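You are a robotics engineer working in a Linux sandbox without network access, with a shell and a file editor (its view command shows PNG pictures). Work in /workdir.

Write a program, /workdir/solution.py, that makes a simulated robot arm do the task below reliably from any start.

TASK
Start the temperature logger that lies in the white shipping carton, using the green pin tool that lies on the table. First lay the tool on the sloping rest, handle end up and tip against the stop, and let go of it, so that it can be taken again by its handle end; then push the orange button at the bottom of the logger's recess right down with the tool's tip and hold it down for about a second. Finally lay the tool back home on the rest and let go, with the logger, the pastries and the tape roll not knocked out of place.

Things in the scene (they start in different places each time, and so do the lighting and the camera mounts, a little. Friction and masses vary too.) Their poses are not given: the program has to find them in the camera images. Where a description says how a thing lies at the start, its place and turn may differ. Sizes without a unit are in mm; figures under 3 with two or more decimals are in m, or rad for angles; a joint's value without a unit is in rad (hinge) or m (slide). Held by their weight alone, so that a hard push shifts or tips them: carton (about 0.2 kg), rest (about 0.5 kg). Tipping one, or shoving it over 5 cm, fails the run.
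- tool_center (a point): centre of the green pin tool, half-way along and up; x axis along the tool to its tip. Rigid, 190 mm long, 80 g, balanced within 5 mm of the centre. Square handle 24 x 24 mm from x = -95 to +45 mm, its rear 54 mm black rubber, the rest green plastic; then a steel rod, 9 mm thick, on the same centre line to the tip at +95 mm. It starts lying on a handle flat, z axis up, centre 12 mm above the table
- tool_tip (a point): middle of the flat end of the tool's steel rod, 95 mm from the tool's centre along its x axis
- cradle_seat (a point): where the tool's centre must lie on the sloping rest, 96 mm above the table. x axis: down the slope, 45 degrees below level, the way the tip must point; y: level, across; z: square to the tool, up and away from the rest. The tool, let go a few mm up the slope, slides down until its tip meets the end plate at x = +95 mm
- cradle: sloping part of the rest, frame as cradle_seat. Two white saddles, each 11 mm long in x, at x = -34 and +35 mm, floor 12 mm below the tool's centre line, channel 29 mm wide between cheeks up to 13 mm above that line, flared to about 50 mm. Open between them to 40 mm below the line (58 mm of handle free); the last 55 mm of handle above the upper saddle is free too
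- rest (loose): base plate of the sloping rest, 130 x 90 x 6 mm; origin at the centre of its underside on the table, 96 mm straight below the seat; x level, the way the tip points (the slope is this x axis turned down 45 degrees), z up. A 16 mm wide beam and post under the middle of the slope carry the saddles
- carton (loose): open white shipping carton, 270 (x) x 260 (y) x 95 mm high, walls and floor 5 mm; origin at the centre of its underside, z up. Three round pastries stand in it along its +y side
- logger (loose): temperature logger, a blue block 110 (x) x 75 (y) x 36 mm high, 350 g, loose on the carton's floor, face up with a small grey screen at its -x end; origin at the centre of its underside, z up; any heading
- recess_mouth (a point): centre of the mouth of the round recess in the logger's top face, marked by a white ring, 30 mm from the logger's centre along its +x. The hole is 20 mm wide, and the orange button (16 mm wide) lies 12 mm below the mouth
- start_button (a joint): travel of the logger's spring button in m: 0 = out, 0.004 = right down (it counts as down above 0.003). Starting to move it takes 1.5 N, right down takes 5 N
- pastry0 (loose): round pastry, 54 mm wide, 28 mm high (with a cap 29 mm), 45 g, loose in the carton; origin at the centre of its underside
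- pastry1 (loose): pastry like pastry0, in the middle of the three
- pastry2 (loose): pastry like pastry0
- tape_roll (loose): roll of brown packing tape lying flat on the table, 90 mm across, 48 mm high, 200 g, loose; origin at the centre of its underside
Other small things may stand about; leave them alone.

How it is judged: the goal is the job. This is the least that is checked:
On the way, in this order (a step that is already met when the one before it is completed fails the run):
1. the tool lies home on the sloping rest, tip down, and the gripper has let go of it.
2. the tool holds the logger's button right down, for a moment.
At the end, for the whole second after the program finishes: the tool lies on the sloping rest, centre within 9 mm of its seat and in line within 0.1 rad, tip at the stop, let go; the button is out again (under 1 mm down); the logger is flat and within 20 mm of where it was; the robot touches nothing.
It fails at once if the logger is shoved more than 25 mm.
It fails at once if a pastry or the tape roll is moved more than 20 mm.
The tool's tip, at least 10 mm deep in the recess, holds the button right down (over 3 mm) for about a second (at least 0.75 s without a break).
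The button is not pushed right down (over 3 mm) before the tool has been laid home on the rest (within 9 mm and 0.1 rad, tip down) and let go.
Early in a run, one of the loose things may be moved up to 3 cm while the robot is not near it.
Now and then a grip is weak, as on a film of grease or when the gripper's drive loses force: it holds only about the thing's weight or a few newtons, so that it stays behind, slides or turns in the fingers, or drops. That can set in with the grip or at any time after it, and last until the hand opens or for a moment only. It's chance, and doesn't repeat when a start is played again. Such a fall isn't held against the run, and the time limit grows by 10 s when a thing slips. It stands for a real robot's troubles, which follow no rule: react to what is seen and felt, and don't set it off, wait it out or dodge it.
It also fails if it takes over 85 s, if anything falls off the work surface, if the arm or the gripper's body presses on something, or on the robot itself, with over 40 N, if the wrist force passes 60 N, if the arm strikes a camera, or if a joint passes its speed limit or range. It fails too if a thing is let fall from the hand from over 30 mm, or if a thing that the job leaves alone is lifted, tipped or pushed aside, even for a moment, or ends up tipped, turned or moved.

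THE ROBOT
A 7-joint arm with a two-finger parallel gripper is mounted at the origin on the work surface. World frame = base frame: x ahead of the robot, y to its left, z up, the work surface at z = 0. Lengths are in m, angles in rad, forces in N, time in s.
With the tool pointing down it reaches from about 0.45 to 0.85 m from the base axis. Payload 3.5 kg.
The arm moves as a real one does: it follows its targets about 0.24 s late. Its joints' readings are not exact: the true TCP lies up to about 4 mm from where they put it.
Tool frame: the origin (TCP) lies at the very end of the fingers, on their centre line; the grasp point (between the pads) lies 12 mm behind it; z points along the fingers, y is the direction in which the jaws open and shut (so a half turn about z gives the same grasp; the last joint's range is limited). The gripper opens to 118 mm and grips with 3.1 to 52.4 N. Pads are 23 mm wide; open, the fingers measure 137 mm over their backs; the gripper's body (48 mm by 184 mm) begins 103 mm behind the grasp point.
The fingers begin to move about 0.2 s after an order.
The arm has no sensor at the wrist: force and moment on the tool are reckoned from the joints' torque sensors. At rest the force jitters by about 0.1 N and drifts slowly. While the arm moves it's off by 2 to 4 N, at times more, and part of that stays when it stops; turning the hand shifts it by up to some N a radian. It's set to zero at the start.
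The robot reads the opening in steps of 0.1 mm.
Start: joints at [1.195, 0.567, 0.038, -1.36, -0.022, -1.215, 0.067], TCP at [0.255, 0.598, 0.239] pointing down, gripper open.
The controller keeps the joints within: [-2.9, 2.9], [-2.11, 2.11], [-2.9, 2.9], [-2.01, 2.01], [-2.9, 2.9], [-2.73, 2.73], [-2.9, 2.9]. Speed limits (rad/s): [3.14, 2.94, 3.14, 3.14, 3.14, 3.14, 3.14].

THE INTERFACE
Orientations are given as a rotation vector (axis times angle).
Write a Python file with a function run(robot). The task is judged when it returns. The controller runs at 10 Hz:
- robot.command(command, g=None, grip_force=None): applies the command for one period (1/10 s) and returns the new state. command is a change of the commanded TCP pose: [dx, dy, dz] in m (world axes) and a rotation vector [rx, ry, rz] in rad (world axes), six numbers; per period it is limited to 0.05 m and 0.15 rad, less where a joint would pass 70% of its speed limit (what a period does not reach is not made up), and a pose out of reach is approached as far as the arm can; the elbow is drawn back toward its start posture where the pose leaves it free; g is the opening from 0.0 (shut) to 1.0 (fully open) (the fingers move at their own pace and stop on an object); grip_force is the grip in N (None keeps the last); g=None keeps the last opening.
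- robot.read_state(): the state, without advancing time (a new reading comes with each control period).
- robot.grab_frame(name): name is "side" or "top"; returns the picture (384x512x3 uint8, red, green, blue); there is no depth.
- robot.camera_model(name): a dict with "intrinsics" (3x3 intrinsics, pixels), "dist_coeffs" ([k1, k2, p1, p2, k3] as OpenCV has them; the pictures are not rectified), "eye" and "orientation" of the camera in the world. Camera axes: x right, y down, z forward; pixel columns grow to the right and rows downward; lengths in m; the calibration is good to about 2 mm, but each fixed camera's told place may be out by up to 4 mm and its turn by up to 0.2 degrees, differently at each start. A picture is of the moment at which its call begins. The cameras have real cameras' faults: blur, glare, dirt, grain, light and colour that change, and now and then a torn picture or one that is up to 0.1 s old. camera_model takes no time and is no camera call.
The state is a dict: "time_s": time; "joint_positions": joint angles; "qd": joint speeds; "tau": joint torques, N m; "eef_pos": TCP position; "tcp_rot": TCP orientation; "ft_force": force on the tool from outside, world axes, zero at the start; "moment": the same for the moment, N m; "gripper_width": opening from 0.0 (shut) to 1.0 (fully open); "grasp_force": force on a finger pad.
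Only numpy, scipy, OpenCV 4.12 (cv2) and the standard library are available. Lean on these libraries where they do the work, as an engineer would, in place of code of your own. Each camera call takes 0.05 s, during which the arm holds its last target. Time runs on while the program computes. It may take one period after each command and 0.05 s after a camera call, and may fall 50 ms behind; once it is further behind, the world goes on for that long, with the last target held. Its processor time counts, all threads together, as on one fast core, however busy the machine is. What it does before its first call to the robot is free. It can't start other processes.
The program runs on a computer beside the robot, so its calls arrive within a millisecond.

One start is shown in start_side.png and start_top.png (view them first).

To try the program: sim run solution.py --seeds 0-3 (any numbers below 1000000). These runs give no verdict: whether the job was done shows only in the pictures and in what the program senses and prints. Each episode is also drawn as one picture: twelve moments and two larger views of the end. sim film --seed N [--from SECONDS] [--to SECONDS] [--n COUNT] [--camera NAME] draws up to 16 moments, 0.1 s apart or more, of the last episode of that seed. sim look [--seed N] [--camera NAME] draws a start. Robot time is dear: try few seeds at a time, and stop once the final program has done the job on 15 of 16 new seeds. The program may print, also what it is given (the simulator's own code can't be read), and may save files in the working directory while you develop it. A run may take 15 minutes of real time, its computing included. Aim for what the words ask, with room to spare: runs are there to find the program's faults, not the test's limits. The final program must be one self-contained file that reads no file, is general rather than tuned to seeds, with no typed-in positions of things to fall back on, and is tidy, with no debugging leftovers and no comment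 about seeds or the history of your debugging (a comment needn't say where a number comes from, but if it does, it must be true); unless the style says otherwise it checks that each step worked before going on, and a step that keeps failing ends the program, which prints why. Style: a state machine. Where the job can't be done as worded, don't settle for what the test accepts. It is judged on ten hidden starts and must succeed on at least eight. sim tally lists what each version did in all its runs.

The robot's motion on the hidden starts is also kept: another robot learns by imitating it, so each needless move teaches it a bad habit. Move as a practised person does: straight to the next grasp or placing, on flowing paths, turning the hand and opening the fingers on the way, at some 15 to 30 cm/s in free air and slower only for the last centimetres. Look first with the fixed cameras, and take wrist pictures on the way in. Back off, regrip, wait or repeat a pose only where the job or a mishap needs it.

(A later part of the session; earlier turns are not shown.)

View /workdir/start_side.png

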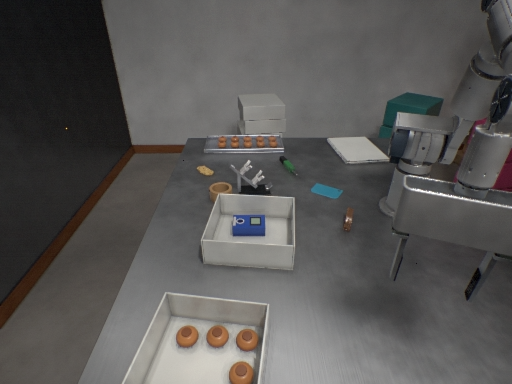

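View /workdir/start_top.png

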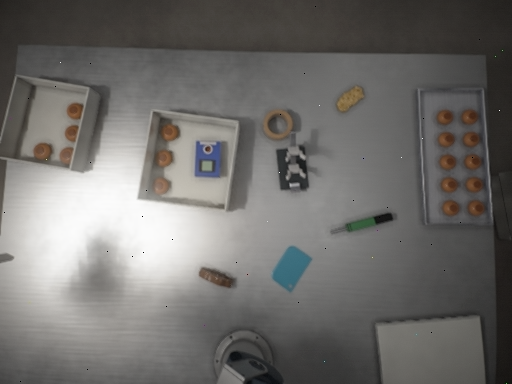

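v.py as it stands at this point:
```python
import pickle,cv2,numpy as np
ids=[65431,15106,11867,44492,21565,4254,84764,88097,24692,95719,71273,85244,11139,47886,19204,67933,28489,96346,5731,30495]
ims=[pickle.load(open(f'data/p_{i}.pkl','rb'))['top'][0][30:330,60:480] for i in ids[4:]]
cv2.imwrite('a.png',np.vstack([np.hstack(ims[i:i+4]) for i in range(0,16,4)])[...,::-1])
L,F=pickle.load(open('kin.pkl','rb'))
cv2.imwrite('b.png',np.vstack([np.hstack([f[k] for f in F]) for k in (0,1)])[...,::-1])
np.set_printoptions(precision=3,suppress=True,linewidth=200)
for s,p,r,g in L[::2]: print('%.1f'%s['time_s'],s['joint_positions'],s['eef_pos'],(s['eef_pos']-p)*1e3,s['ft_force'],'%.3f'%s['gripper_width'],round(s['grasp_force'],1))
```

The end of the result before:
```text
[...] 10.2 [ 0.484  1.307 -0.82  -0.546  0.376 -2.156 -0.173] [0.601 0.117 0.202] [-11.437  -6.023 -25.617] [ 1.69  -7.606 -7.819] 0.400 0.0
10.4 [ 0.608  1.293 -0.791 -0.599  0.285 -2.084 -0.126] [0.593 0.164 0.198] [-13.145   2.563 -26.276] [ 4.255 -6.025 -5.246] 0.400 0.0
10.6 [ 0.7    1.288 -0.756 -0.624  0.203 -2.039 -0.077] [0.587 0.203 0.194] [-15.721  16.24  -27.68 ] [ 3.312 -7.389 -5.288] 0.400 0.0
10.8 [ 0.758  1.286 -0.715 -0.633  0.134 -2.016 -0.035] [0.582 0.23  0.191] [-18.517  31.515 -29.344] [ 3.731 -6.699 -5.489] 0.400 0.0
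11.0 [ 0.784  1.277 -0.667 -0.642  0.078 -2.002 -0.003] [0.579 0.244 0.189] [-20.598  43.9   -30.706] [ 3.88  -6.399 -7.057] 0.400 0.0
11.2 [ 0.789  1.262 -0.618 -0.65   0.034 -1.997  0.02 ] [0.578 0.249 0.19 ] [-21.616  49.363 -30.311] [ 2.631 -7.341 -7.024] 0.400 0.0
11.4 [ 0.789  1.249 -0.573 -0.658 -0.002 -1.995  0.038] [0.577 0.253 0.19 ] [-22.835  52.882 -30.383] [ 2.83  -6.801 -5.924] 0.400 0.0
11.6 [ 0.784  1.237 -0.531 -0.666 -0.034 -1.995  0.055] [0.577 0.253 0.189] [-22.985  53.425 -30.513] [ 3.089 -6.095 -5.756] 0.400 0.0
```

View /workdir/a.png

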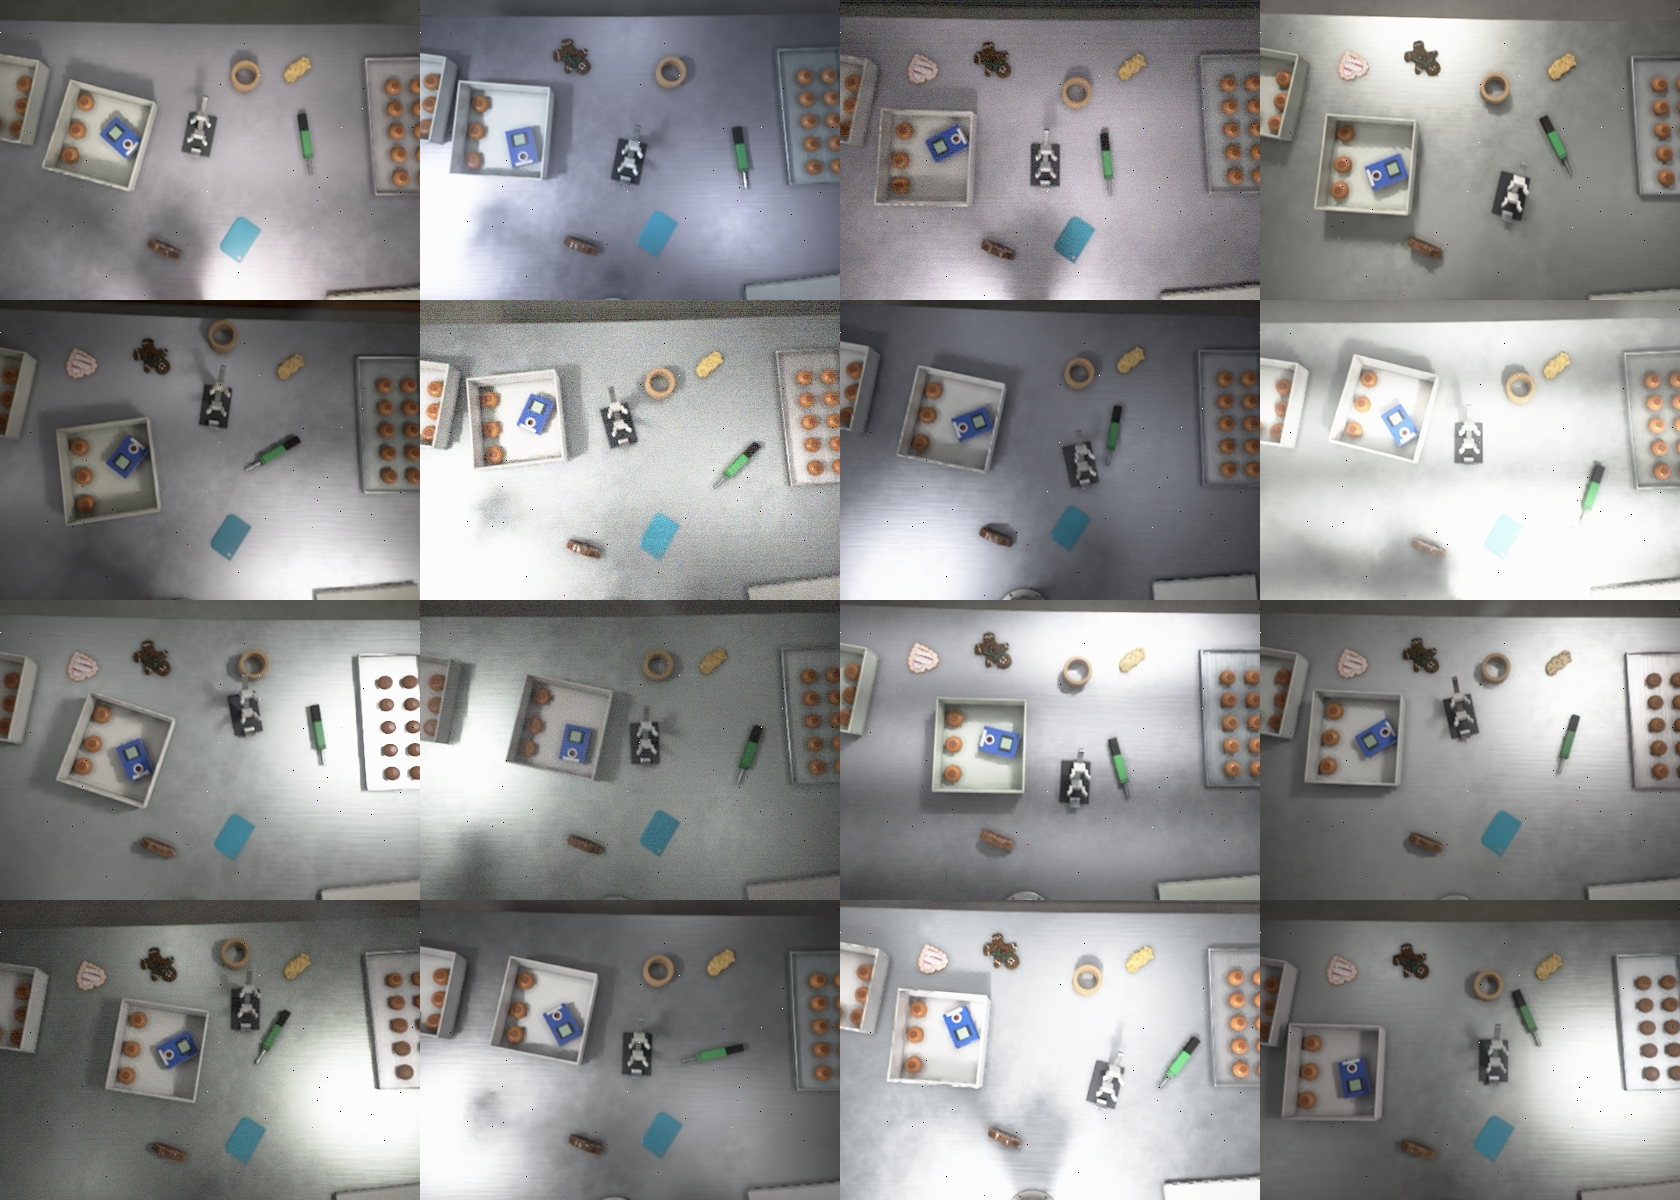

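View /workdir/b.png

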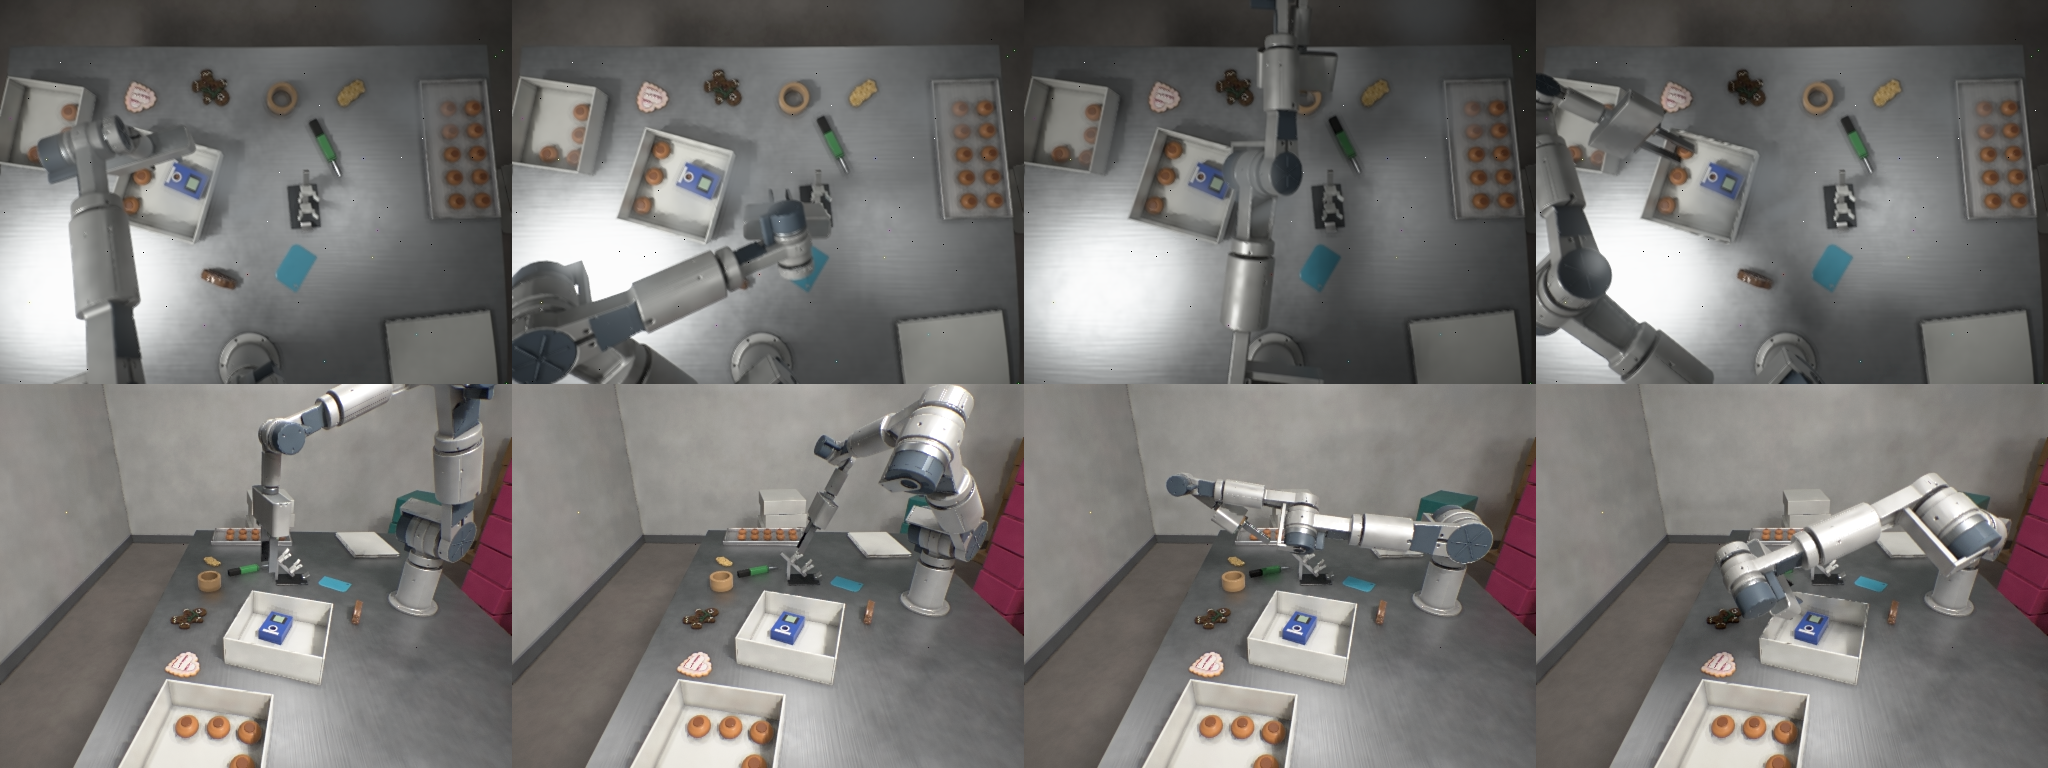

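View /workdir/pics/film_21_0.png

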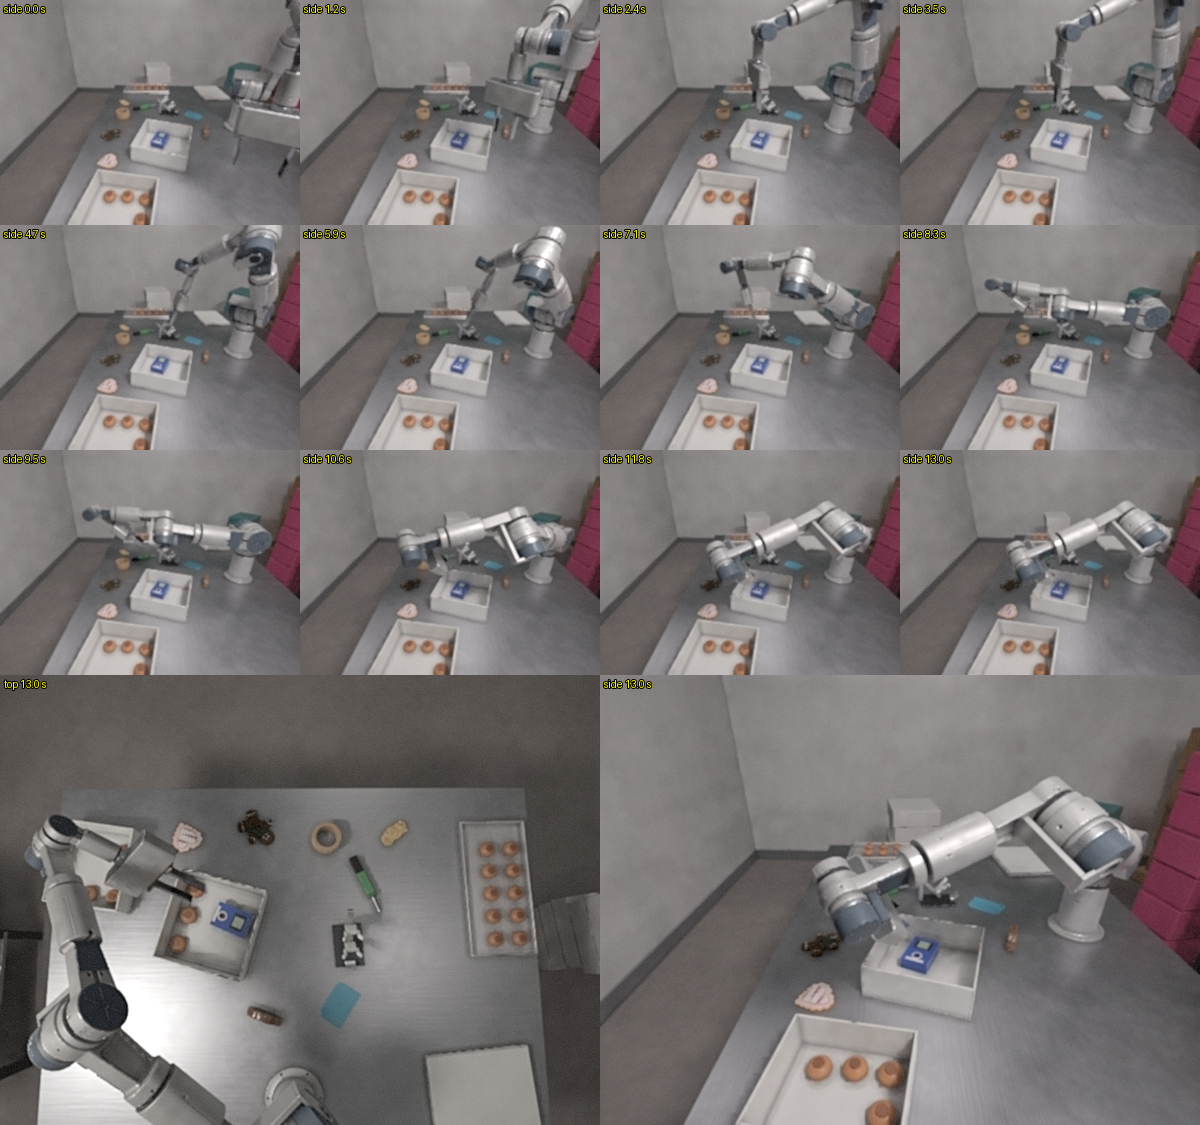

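```bash
cd /workdir; cat > kin.py <<'E'
import pickle,numpy as np,itertools
from scipy.spatial.transform import Rotation as R
from scipy.optimize import least_squares
L,F=pickle.load(open('kin.pkl','rb'))
Q=np.array([s['joint_positions'] for s,*_ in L]);P=np.array([s['eef_pos'] for s,*_ in L]);RR=R.from_rotvec([s['tcp_rot'] for s,*_ in L])
def fk(Q,sg,l):
    r=R.identity(len(Q));p=np.zeros((len(Q),3))
    for i in range(7):
        r=r*R.from_euler('zy'[i%2],sg[i]*Q[:,i:i+1])
        if i%2==0: p=p+r.apply([0,0,l[i//2]])
    return p,r
res=[]
for sg in itertools.product([1,-1],repeat=7):
    p,r=fk(Q,sg,[1,1,1,1]); d=r.inv()*RR
    res.append(((d*d[0].inv()).magnitude().max(),sg,d[0].as_rotvec()))
res.sort(key=lambda x:x[0]);print(res[:3])
for _,sg,_ in res[:2]:
  o=least_squares(lambda l:(fk(Q,sg,l)[0]-P).ravel(),[.3]*4);print(o.x,np.abs(o.fun).max())
E
python3 kin.py
```

```text
[(np.float64(1.26081528467515e-15), (1, 1, 1, -1, 1, -1, 1), array([ 3.05529106e-16, -6.05949029e-16,  3.14159265e+00])), (np.float64(1.3982307651950032), (1, 1, -1, -1, -1, -1, -1), array([-1.49714686e-16, -2.22036886e-04, -3.08809920e+00])), (np.float64(1.518008907798057), (-1, 1, 1, 1, -1, 1, -1), array([-0.42821217, -1.08755965,  0.79689357]))]
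[0.28693867 0.44457068 0.38616531 0.26250408] 0.05809544291902428
[-0.04855258  0.51850182  0.09482878  0.00094564] 0.37111543021196813
```

```bash
cd /workdir; cat >> kin.py <<'E'
sg=(1,1,1,-1,1,-1,1)
def fk2(Q,l):
    l=l.reshape(8,3)
    r=R.identity(len(Q));p=np.zeros((len(Q),3))+l[0]
    for i in range(7):
        r=r*R.from_euler('zy'[i%2],sg[i]*Q[:,i:i+1]); p=p+r.apply(l[i+1])
    return p
o=least_squares(lambda l:np.r_[(fk2(Q,l)-P).ravel(),1e-5*l],np.zeros(24));print(o.x.reshape(8,3).round(5),np.abs(o.fun).max())
E
python3 kin.py
```

```text
[(np.float64(1.26081528467515e-15), (1, 1, 1, -1, 1, -1, 1), array([ 3.05529106e-16, -6.05949029e-16,  3.14159265e+00])), (np.float64(1.3982307651950032), (1, 1, -1, -1, -1, -1, -1), array([-1.49714686e-16, -2.22036886e-04, -3.08809920e+00])), (np.float64(1.518008907798057), (-1, 1, 1, 1, -1, 1, -1), array([-0.42821217, -1.08755965,  0.79689357]))]
[0.28693867 0.44457068 0.38616531 0.26250408] 0.05809544291902428
[-0.04855258  0.51850182  0.09482878  0.00094564] 0.37111543021196813
[[-0.      -0.       0.14149]
 [ 0.       0.04134  0.14149]
 [-0.       0.04134  0.25718]
 [-0.      -0.03457  0.25717]
 [-0.      -0.03458  0.19728]
 [ 0.      -0.02295  0.19727]
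 [-0.      -0.02295  0.16985]
 [ 0.       0.       0.16986]] 2.571750006357777e-06
```

```bash
cd /workdir; cat > lib0.py <<'E'
import numpy as np, cv2, pickle
from scipy.spatial.transform import Rotation as Rot
ids=[65431,15106,11867,44492,21565,4254,84764,88097,24692,95719,71273,85244,11139,47886,19204,67933,28489,96346,5731,30495]
def load(k): return pickle.load(open(f'/workdir/data/p_{ids[k]}.pkl','rb'))
E
cat > v.py <<'E'
from lib0 import *
for k in range(20):
    d=load(k); o=[]
    for n in ('top','side'):
        a=np.array(d[n],float); m=np.median(a,0)
        o.append([round(float(np.abs(x-m).mean()),1) for x in a]); o.append([round(float(x.mean()),1) for x in a])
    print(k,*o)
# large zooms of the rest
d=load(0);A=[]
for k,(t,s) in zip((0,1,2,3),[((305,200),(292,184)),((282,210),(296,189)),((276,150),(253,192)),((289,160),(257,195))]):
    d=load(k);r=[]
    for n,(u,v),h in (('top',t,32),('side',s,24)):
        im=np.mean(d[n],0); c=cv2.resize(im[v-h:v+h,u-h:u+h],(512,512),interpolation=cv2.INTER_LANCZOS4)
        r.append((255*(c.clip(0,255)/255)**.6).astype('uint8'))
    A.append(np.vstack(r))
cv2.imwrite('a.png',np.hstack(A)[...,::-1])
E
python3 v.py
```

View /workdir/a.png

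```text
0 [0.1, 0.1, 0.1, 0.1, 0.1, 0.1] [103.2, 103.2, 103.2, 103.2, 103.2, 103.2] [0.9, 0.5, 0.5, 0.5, 0.5, 0.6] [128.2, 129.0, 129.0, 129.0, 129.0, 129.0]
1 [0.3, 0.3, 0.3, 0.3, 0.3, 0.3] [143.8, 143.8, 143.7, 143.8, 143.7, 143.7] [1.4, 2.6, 1.9, 1.7, 2.9, 1.2] [125.0, 127.5, 127.5, 125.5, 128.6, 125.8]
2 [3.9, 4.5, 4.0, 4.1, 4.5, 3.9] [119.1, 120.0, 119.2, 119.4, 119.9, 119.1] [0.6, 2.3, 0.5, 0.5, 0.6, 1.1] [122.3, 120.0, 122.3, 122.3, 122.3, 123.2]
3 [1.0, 1.1, 1.0, 1.0, 1.1, 1.0] [117.4, 117.7, 117.2, 117.1, 117.2, 117.1] [1.1, 1.1, 1.3, 2.1, 2.1, 1.4] [102.7, 104.3, 102.5, 105.5, 101.6, 104.7]
4 [1.1, 4.1, 2.8] [123.3, 124.4, 123.6] [3.0, 2.0, 2.1] [81.5, 84.2, 85.2]
5 [0.1, 0.1, 0.1] [132.3, 132.3, 132.3] [1.0, 1.2, 1.1] [184.2, 184.9, 183.8]
6 [3.4, 4.6, 4.2] [124.4, 123.5, 124.3] [3.3, 4.7, 1.4] [88.6, 90.7, 92.3]
7 [0.2, 0.6, 0.4] [124.3, 124.2, 124.4] [2.0, 2.3, 1.1] [150.3, 149.6, 148.2]
8 [1.4, 4.8, 3.3] [94.6, 93.9, 95.6] [0.5, 1.4, 0.5] [98.0, 96.3, 97.9]
9 [4.6, 4.6, 4.5] [172.3, 172.3, 172.3] [0.7, 0.7, 0.7] [92.2, 92.5, 93.4]
10 [0.7, 0.7, 0.7] [105.8, 105.6, 105.8] [4.2, 7.5, 1.6] [107.4, 106.9, 106.7]
11 [4.2, 15.5, 10.0] [194.5, 189.7, 189.5] [12.0, 16.0, 4.3] [132.5, 132.7, 137.0]
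12 [0.7, 0.7, 0.7] [122.2, 122.2, 122.2] [4.8, 7.1, 2.5] [98.4, 98.3, 99.4]
13 [2.7, 2.7, 2.6] [108.3, 108.1, 108.1] [0.4, 0.5, 1.0] [91.6, 91.8, 90.5]
14 [3.4, 12.2, 8.5] [133.9, 137.8, 133.4] [0.9, 1.1, 0.7] [122.6, 122.6, 123.1]
15 [0.5, 0.5, 0.5] [112.5, 112.5, 112.5] [2.5, 1.6, 0.6] [101.3, 97.4, 98.2]
16 [2.2, 2.2, 2.2] [104.5, 104.4, 104.7] [1.3, 0.4, 1.3] [110.6, 111.7, 112.9]
17 [0.9, 3.1, 2.3] [116.5, 116.0, 118.2] [2.7, 2.9, 2.8] [126.4, 126.2, 123.9]
18 [0.7, 0.7, 0.8] [184.2, 184.2, 184.2] [1.6, 2.8, 0.3] [179.5, 175.0, 178.0]
19 [0.1, 0.1, 0.1] [105.3, 105.2, 105.2] [0.5, 0.3, 2.4] [109.5, 109.7, 112.4]
```

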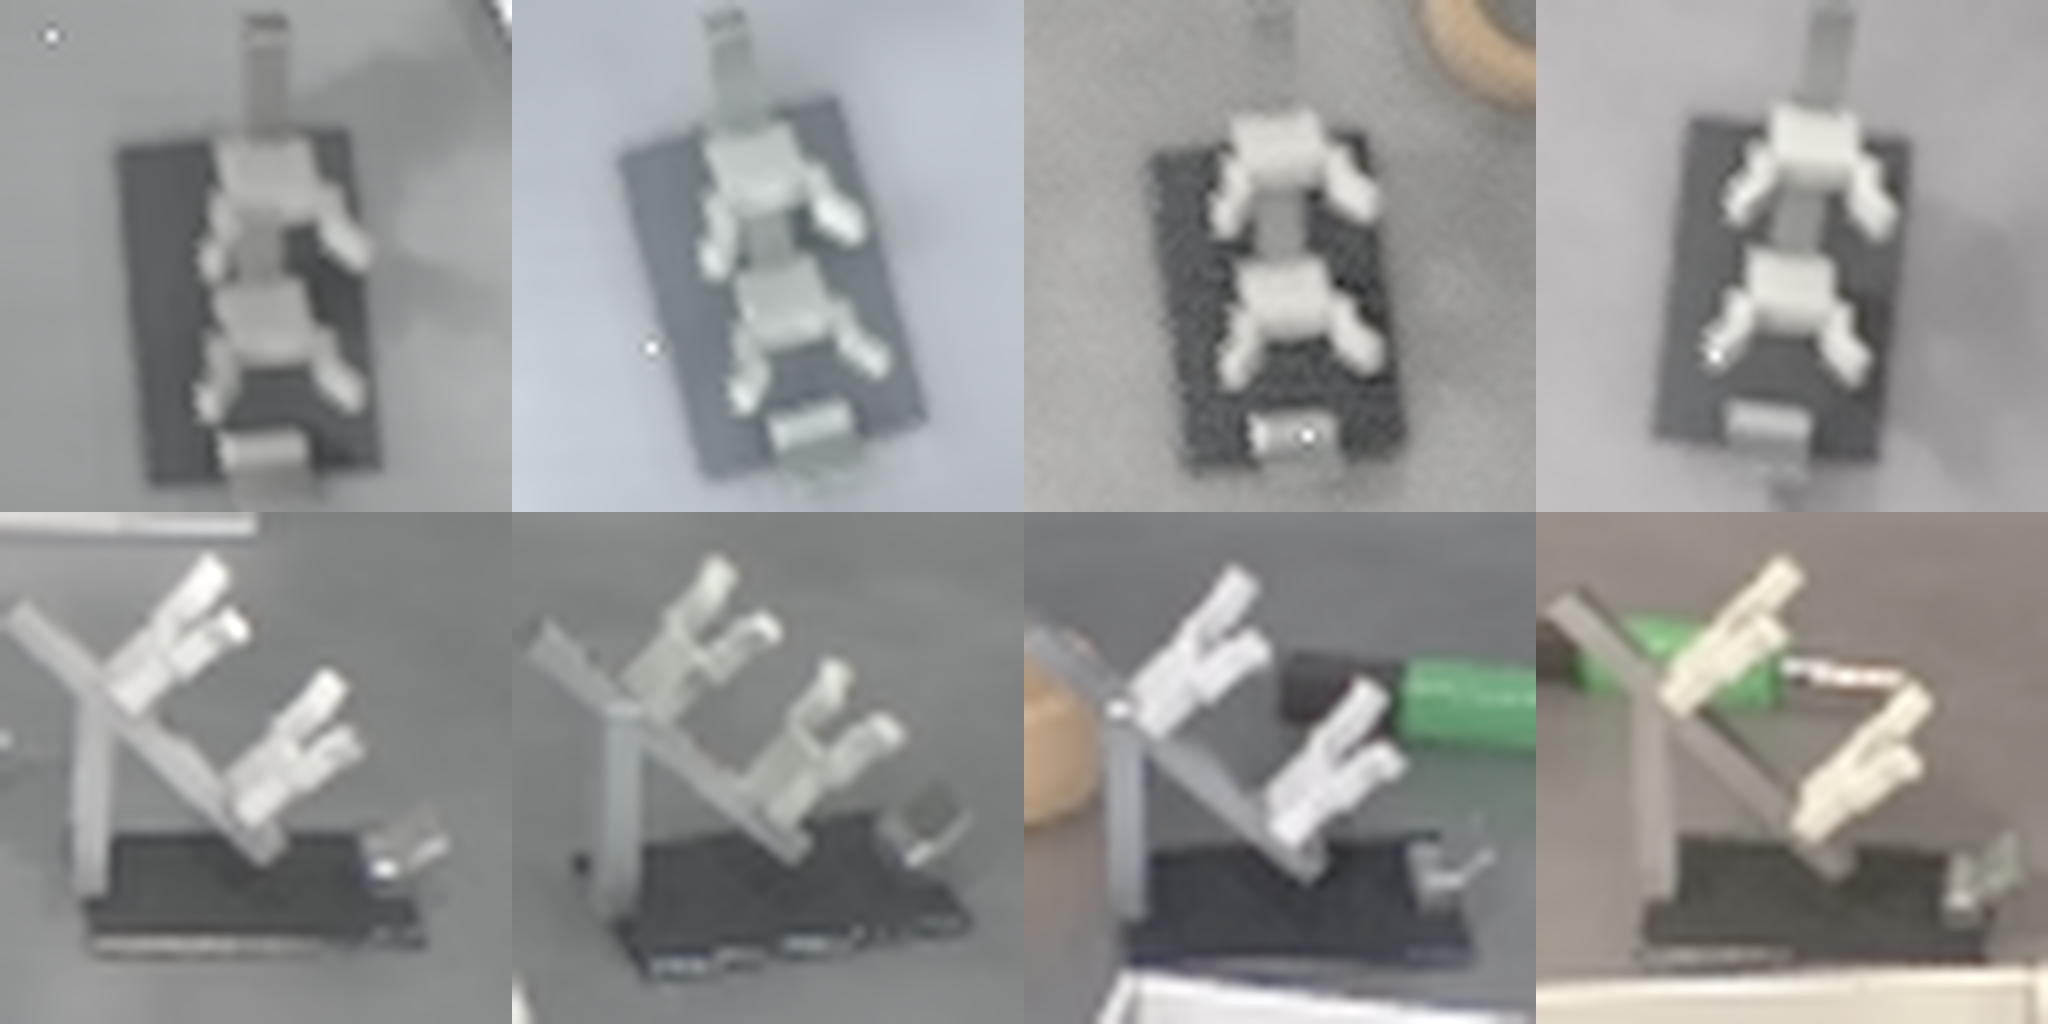

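```bash
cd /workdir; cat > geo.py <<'E'
import numpy as np
import cv2
from scipy.spatial.transform import Rotation

cv2.setNumThreads(1)

# ---------------------------------------------------------------- poses

def pose(xyz=(0, 0, 0), rotvec=(0, 0, 0)):
    T = np.eye(4)
    T[:3, :3] = cv2.Rodrigues(np.array(rotvec, float))[0]
    T[:3, 3] = xyz
    return T


def flat(x, y, z, yaw):
    return pose((x, y, z), (0, 0, yaw))


def inv(T):
    out = np.eye(4)
    out[:3, :3] = T[:3, :3].T
    out[:3, 3] = -T[:3, :3].T @ T[:3, 3]
    return out


def apply(T, points):
    return np.asarray(points) @ T[:3, :3].T + T[:3, 3]


def moved(T, shift):
    out = T.copy()
    out[:3, 3] += shift
    return out


def difference(A, B):
    """Shift and rotation vector, in world axes, that take pose B to pose A."""
    return np.r_[A[:3, 3] - B[:3, 3], Rotation.from_matrix(A[:3, :3] @ B[:3, :3].T).as_rotvec()]


def stepped(T, step):
    """The inverse of difference()."""
    out = moved(T, step[:3])
    out[:3, :3] = cv2.Rodrigues(np.array(step[3:], float))[0] @ T[:3, :3]
    return out


def heading(T):
    return np.arctan2(T[1, 0], T[0, 0])


# ---------------------------------------------------------------- shapes

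CORNERS = np.array([[x, y, z] for x in (-1, 1) for y in (-1, 1) for z in (-1, 1)], float)
FACES = [(0, -1, [0, 1, 3, 2]), (0, 1, [4, 5, 7, 6]), (1, -1, [0, 1, 5, 4]),
         (1, 1, [2, 3, 7, 6]), (2, -1, [0, 2, 6, 4]), (2, 1, [1, 3, 7, 5])]


class Box:
    """A box given by its x, y and z ranges in mm, with flat marks (colour, outline) on its top."""

    def __init__(self, colour, x, y, z, frame=np.eye(4), marks=()):
        ranges = np.array([x, y, z], float) / 1000
        self.colour, self.frame, self.marks = colour, frame, marks
        self.pose = frame @ pose(ranges.mean(1))
        self.half = np.abs(ranges[:, 1] - ranges[:, 0]) / 2
        self.corners = apply(self.pose, CORNERS * self.half)

    def distance(self, points):
        d = np.abs(apply(inv(self.pose), points)) - self.half
        return np.linalg.norm(np.maximum(d, 0), axis=-1) + np.minimum(d.max(-1), 0)


class Shape:
    """Boxes that can be drawn. Faces of one colour that look the same way share a shade."""

    def __init__(self, boxes):
        self.boxes = boxes
        self.centres = np.array([b.pose[:3, 3] for b in boxes])
        shades, points, self.spans, normals, self.shade, self.owner = {}, [], [], [], [], []
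        for i, b in enumerate(boxes):
            faces = [(b.colour, b.corners[ids], sign * b.pose[:3, axis]) for axis, sign, ids in FACES]
            top = b.corners[:, 2].max()
            faces += [(c, np.c_[np.array(o) / 1000, np.full(len(o), top)], b.pose[:3, 2]) for c, o in b.marks]
            for colour, outline, normal in faces:
                self.spans.append((len(points), len(points) + len(outline)))
                points += list(outline)
                normals.append(normal)
                self.shade.append(shades.setdefault((colour, tuple(np.round(normal, 1) + 0)), len(shades)))
                self.owner.append(i)
        self.points, self.normals = np.array(points), np.array(normals)
        self.anchors = self.points[[a for a, _ in self.spans]]
        self.colours = np.array([c for c, _ in shades], np.float32)
        self.kin = (self.colours[:, None] == self.colours[None]).all(-1).astype(np.float32)


def disc(x, radius):
    a = np.linspace(0, 2 * np.pi, 16, endpoint=False)
    return np.c_[x + radius * np.cos(a), radius * np.sin(a)]


def patch(x0, x1, half_width):
    return [(x0, -half_width), (x1, -half_width), (x1, half_width), (x0, half_width)]


class Camera:
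    def __init__(self, model):
        self.K = np.array(model["intrinsics"], float)
        self.dist = np.array(model["dist_coeffs"], float)
        self.pose = pose(model["eye"], model["orientation"])
        self.eye = self.pose[:3, 3]
        self.shift = np.zeros(2)

    def project(self, points):
        p = (np.asarray(points) - self.eye) @ self.pose[:3, :3]
        x, y = p[..., 0] / p[..., 2], p[..., 1] / p[..., 2]
        k1, k2, p1, p2, k3 = self.dist
        r2 = np.minimum(x * x + y * y, 1.1)
        radial = 1 + r2 * (k1 + r2 * (k2 + r2 * k3))
        u = x * radial + 2 * p1 * x * y + p2 * (r2 + 2 * x * x)
        v = y * radial + 2 * p2 * x * y + p1 * (r2 + 2 * y * y)
        return np.stack([u * self.K[0, 0], v * self.K[1, 1]], -1) + self.K[:2, 2] + self.shift

    def rays(self, pixels):
        uv = (np.array(pixels, float) - self.shift).reshape(-1, 1, 2)
        xy = cv2.undistortPoints(uv, self.K, self.dist)[:, 0]
        return np.c_[xy, np.ones(len(xy))] @ self.pose[:3, :3].T

    def at_height(self, pixels, z):
        rays = self.rays(pixels)
        return self.eye + rays * (z - self.eye[2]) / rays[:, 2:]


class View:
    """One shape in one picture: draws the shape and compares it with the pixels around it."""
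    FINE = 4
    BLUR = 0.6

    def __init__(self, camera, picture, shape, T, hidden=None, margin=7):
        self.camera, self.shape = camera, shape
        uv = camera.project(apply(T, shape.points))
        limit = np.array(picture.shape[1::-1])
        self.low = np.clip(uv.min(0) - margin, 0, limit - 8).astype(int)
        high = np.clip(uv.max(0) + margin + 1, self.low + 8, limit).astype(int)
        self.size = tuple(int(n) for n in high - self.low)
        self.window = np.s_[self.low[1]:high[1], self.low[0]:high[0]]
        self.pixels = picture[self.window].astype(np.float32)
        self.clear = np.ones(self.pixels.shape[:2], np.float32)
        if hidden is not None:
            self.clear[hidden[self.window] > 0] = 0

    def paint(self, T, inks, channels):
        s = self.shape
        eye = apply(inv(T), self.camera.eye)
        uv = (self.camera.project(apply(T, s.points)) - self.low + 0.5) * self.FINE - 0.5
        uv = np.round(uv * 16).astype(np.int32)
        facing = np.flatnonzero(((eye - s.anchors) * s.normals).sum(1) > 0)
        depth = np.linalg.norm(s.centres - eye, axis=1)[s.owner]
        canvas = np.zeros((self.size[1] * self.FINE, self.size[0] * self.FINE, channels), np.uint8)
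        for f in facing[np.argsort(-depth[facing], kind="stable")]:
            cv2.fillConvexPoly(canvas, uv[slice(*s.spans[f])], inks[s.shade[f]], cv2.LINE_8, 4)
        return canvas

    def soften(self, canvas):
        small = cv2.resize(canvas, self.size, interpolation=cv2.INTER_AREA).astype(np.float32)
        return cv2.GaussianBlur(small, (5, 5), self.BLUR)

    def draw(self, T, colours, background):
        inks = [(*c, 255) for c in np.clip(colours, 0, 255).tolist()]
        rgba = self.soften(self.paint(T, inks, 4))
        return rgba[..., :3] + (1 - rgba[..., 3:] / 255) * background

    def compare(self, T):
        """Fits the shades and the background to the picture with the shape at pose T."""
        s = self.shape
        labels = self.paint(T, list(range(1, len(s.colours) + 1)), 1)
        self.used = np.flatnonzero(np.bincount(labels.ravel()[::3], minlength=len(s.colours) + 1)[1:])
        cover = np.zeros(self.clear.shape + (len(s.colours),), np.float32)
        for k in self.used:
            cover[..., k] = self.soften(cv2.compare(labels, int(k) + 1, cv2.CMP_EQ)) / 255
        self.alpha = cover.sum(-1)
        near = cv2.dilate((self.alpha > 0.05).astype(np.uint8), np.ones((3, 3), np.uint8))
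        outside = (self.alpha < 0.05) * self.clear
        total = np.dstack([self.pixels * outside[..., None], outside])
        total = cv2.GaussianBlur(total, (0, 0), 1.5) + 0.02 * cv2.blur(total, (21, 21))
        self.background = total[..., :3] / (total[..., 3:] + 1e-6)
        self.ids = np.flatnonzero(near * self.clear)
        self.seen = (self.alpha * self.clear).sum() / max(self.alpha.sum(), 1)
        A = cover.reshape(-1, len(s.colours))[self.ids]
        target = (self.pixels - (1 - self.alpha[..., None]) * self.background).reshape(-1, 3)[self.ids]
        tie = 0.3 * (np.eye(len(s.kin)) - s.kin / s.kin.sum(1)) + 0.01 * np.eye(len(s.kin))
        self.weight = np.ones(len(A))
        for _ in range(2):
            self.solver = np.linalg.inv(A.T * self.weight @ A + tie)
            self.colours = np.clip(self.solver @ (A.T * self.weight @ target + 0.01 * s.colours), 0, 255)
            self.residual = target - A @ self.colours
            error = np.sqrt((self.residual ** 2).mean(1))
            self.noise = 3.0 + (np.median(error) if len(error) else 0)
            self.weight = 1 / (1 + (error / (2.5 * self.noise)) ** 2)
        self.cover = A
        plain = self.pixels.reshape(-1, 3)[self.ids]
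        spread = np.abs(plain - plain.mean(0)).sum() if len(plain) else 0
        self.match = 1 - np.abs(self.residual).sum() / spread if spread else 0.0

    def equations(self, T, neighbours):
        """Normal equations for the steps that lead from T to each of the neighbouring poses."""
        self.compare(T)
        here, *others = [self.draw(P, self.colours, self.background).reshape(-1, 3)[self.ids]
                         for P in [T] + neighbours]
        J = np.stack([o - here for o in others], -1).reshape(len(here), 3 * len(others))
        J = J - self.cover @ (self.solver @ (self.cover.T * self.weight @ J))
        J = J.reshape(-1, len(others))
        w = np.repeat(self.weight, 3) / (self.CORRELATION * self.noise ** 2)
        return J.T * w @ J, J.T * w @ self.residual.ravel()
    CORRELATION = 30


def fit(views, pose_of, steps, prior=None, rounds=8):
    """Gauss-Newton fit of x so that the shape at pose_of(x) matches the views. x = 0 is the guess,
    with covariance `prior`. Returns x and its covariance."""
    steps = np.array(steps, float)
    stiffness = np.linalg.inv(prior) if prior is not None else np.diag(1e-3 / steps ** 2)
    x = np.zeros(len(steps))
    for k in range(rounds):
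        probe = steps * (-1) ** k
        H, g = stiffness.copy(), -stiffness @ x
        for view in views:
            h, b = view.equations(pose_of(x), [pose_of(x + d) for d in np.diag(probe)])
            H += h / np.outer(probe, probe)
            g += b / probe
        change = np.linalg.solve(H, g)
        x += change / max(1, np.abs(change / steps).max() / 4)
        if np.abs(change / steps).max() < 0.12:
            break
    return x, np.linalg.inv(H)
E
cat > calib.py <<'E'
from lib0 import *
from geo import *
import sys,time
SEAT=pose((0,0,.096),(0,np.pi/4,0))
WH,ST,DK=(215,215,205),(130,130,130),(35,35,40)
P0=dict(bw=14.5,ct=6,fa=32,fl=20,ft=5,b0=-100,b1=50,bt=10,px=-58,pt=12,ew=15,e0=-12,e1=20,et=5,f0=80)
def rest_shape(p):
    B=[Box(DK,(-65,65),(-45,45),(0,6)),Box(ST,(p['px']-p['pt']/2,p['px']+p['pt']/2),(-8,8),(6,88))]
    B[0].pose=B[0].pose.copy()
    B+=[Box(ST,(p['b0'],p['b1']),(-8,8),(-40-p['bt'],-40),SEAT),Box(ST,(95,95+p['et']),(-p['ew'],p['ew']),(p['e0'],p['e1']),SEAT),Box(ST,(p['f0'],95),(-p['ew'],p['ew']),(p['e0'],-5),SEAT)]
    for x in (-34,35):
        X=(x-5.5,x+5.5)
        B.append(Box(WH,X,(-p['bw'],p['bw']),(-40,-12),SEAT))
        for s in (-1,1):
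            B.append(Box(WH,X,(s*14.5,s*(14.5+p['ct'])),(-12,13),SEAT))
            B.append(Box(WH,X,(0,s*p['ft']),(0,p['fl']),SEAT@pose((0,s*.0145,.013),(-s*np.radians(p['fa']),0,0))))
    S=Shape(B); S.centres[0,2]=-.3; S.centres[2]=[-.02,0,-0.0]; S.centres[1,2]=-.1
    return S
C=[(305,203),(282,211),(276,155),(289,162)]
Y=[.08,.25,.1,-.08]
def show(V,T,z=8):
    V.compare(T); a=np.vstack([V.pixels,V.draw(T,V.colours,V.background)]).clip(0,255).astype('uint8')
    return cv2.resize(a,(400,900),interpolation=cv2.INTER_CUBIC)
if __name__=='__main__':
  S=rest_shape(P0);out=[];VV=[]
  for k in range(4):
    d=load(k);cam=Camera(d['top_m']);side=Camera(d['side_m'])
    p=cam.at_height([C[k]],.03)[0];T=flat(p[0],p[1],0,np.pi+Y[k])
    V=View(cam,np.mean(d['top'],0),S,T);t=time.time()
    f=lambda x:T@flat(x[0],x[1],0,x[2])
    x,c=fit([V],f,[.001,.001,.02],rounds=15);T=f(x);print(x,np.sqrt(np.diag(c)),V.match,time.time()-t)
    W=View(side,np.mean(d['side'],0),S,T)
    g=lambda x:moved(T,side.pose[:3,:2]@x)
    x,c=fit([W],g,[.001,.001],rounds=15);print(x,W.match)
    VV+=[(V,T),(W,g(x))]
  p=dict(P0)
  def cost(p):
    S=rest_shape(p);c=0
    for V,T in VV: V.shape=S;V.compare(T);c+=1-V.match
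    return c
  for it in range(4):
    best=cost(p)
    for k in p:
      for s in (1,-1):
        while 1:
          q=dict(p);q[k]+=s*(2 if it<2 else 1);c=cost(q)
          if c<best:best,p=c,q
          else:break
    cost(p)
    for i,(V,T) in enumerate(VV):
      f=(lambda x:T@flat(x[0],x[1],0,x[2])) if i%2==0 else (lambda x:moved(T,V.camera.pose[:3,:2]@x))
      x,c=fit([V],f,[.001,.001,.02][:3-i%2]);VV[i]=(V,f(x))
    print(best,p)
  cv2.imwrite('a.png',np.vstack([np.hstack([show(V,T) for V,T in VV[j::2]]) for j in (0,1)])[...,::-1])
E
python3 calib.py
```

View /workdir/a.png

```text
[ 0.00653687 -0.00264043 -0.01837316] [0.0001819  0.00014538 0.00310416] 0.6969498398456561 0.25226306915283203
[0.00335563 0.00162868] 0.7091297935105891
[ 0.00656226 -0.00030155 -0.01493613] [0.00020206 0.00013862 0.00342869] 0.6545062008546885 0.286761999130249
[-0.00504987 -0.00172264] 0.660411076649762
[-0.00353945 -0.00081444  0.03310278] [0.00018622 0.00015238 0.00352147] 0.6932729105656815 0.15664362907409668
[-0.00267468  0.00412761] 0.6666976715402255
[ 0.00246795 -0.00314143 -0.01571093] [0.00018065 0.00015825 0.0033    ] 0.6873235866511855 0.3421661853790283
[ 0.00099994 -0.00146341] 0.691278909977153
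2.1756708528452835 {'bw': 14.5, 'ct': 8, 'fa': 40, 'fl': 10, 'ft': 11, 'b0': -90, 'b1': 58, 'bt': 10, 'px': -60, 'pt': 10, 'ew': 15, 'e0': -14, 'e1': 6, 'et': 5, 'f0': 82}
2.114829819753492 {'bw': 14.5, 'ct': 8, 'fa': 40, 'fl': 8, 'ft': 13, 'b0': -90, 'b1': 58, 'bt': 10, 'px': -60, 'pt': 10, 'ew': 15, 'e0': -18, 'e1': 6, 'et': 5, 'f0': 86}
2.094966101250286 {'bw': 14.5, 'ct': 8, 'fa': 41, 'fl': 7, 'ft': 13, 'b0': -92, 'b1': 57, 'bt': 9, 'px': -60, 'pt': 10, 'ew': 14, 'e0': -19, 'e1': 6, 'et': 4, 'f0': 87}
2.0263438124367523 {'bw': 14.5, 'ct': 8, 'fa': 41, 'fl': 8, 'ft': 12, 'b0': -96, 'b1': 58, 'bt': 9, 'px': -60, 'pt': 10, 'ew': 14, 'e0': -20, 'e1': -7, 'et': 4, 'f0': 89}
```

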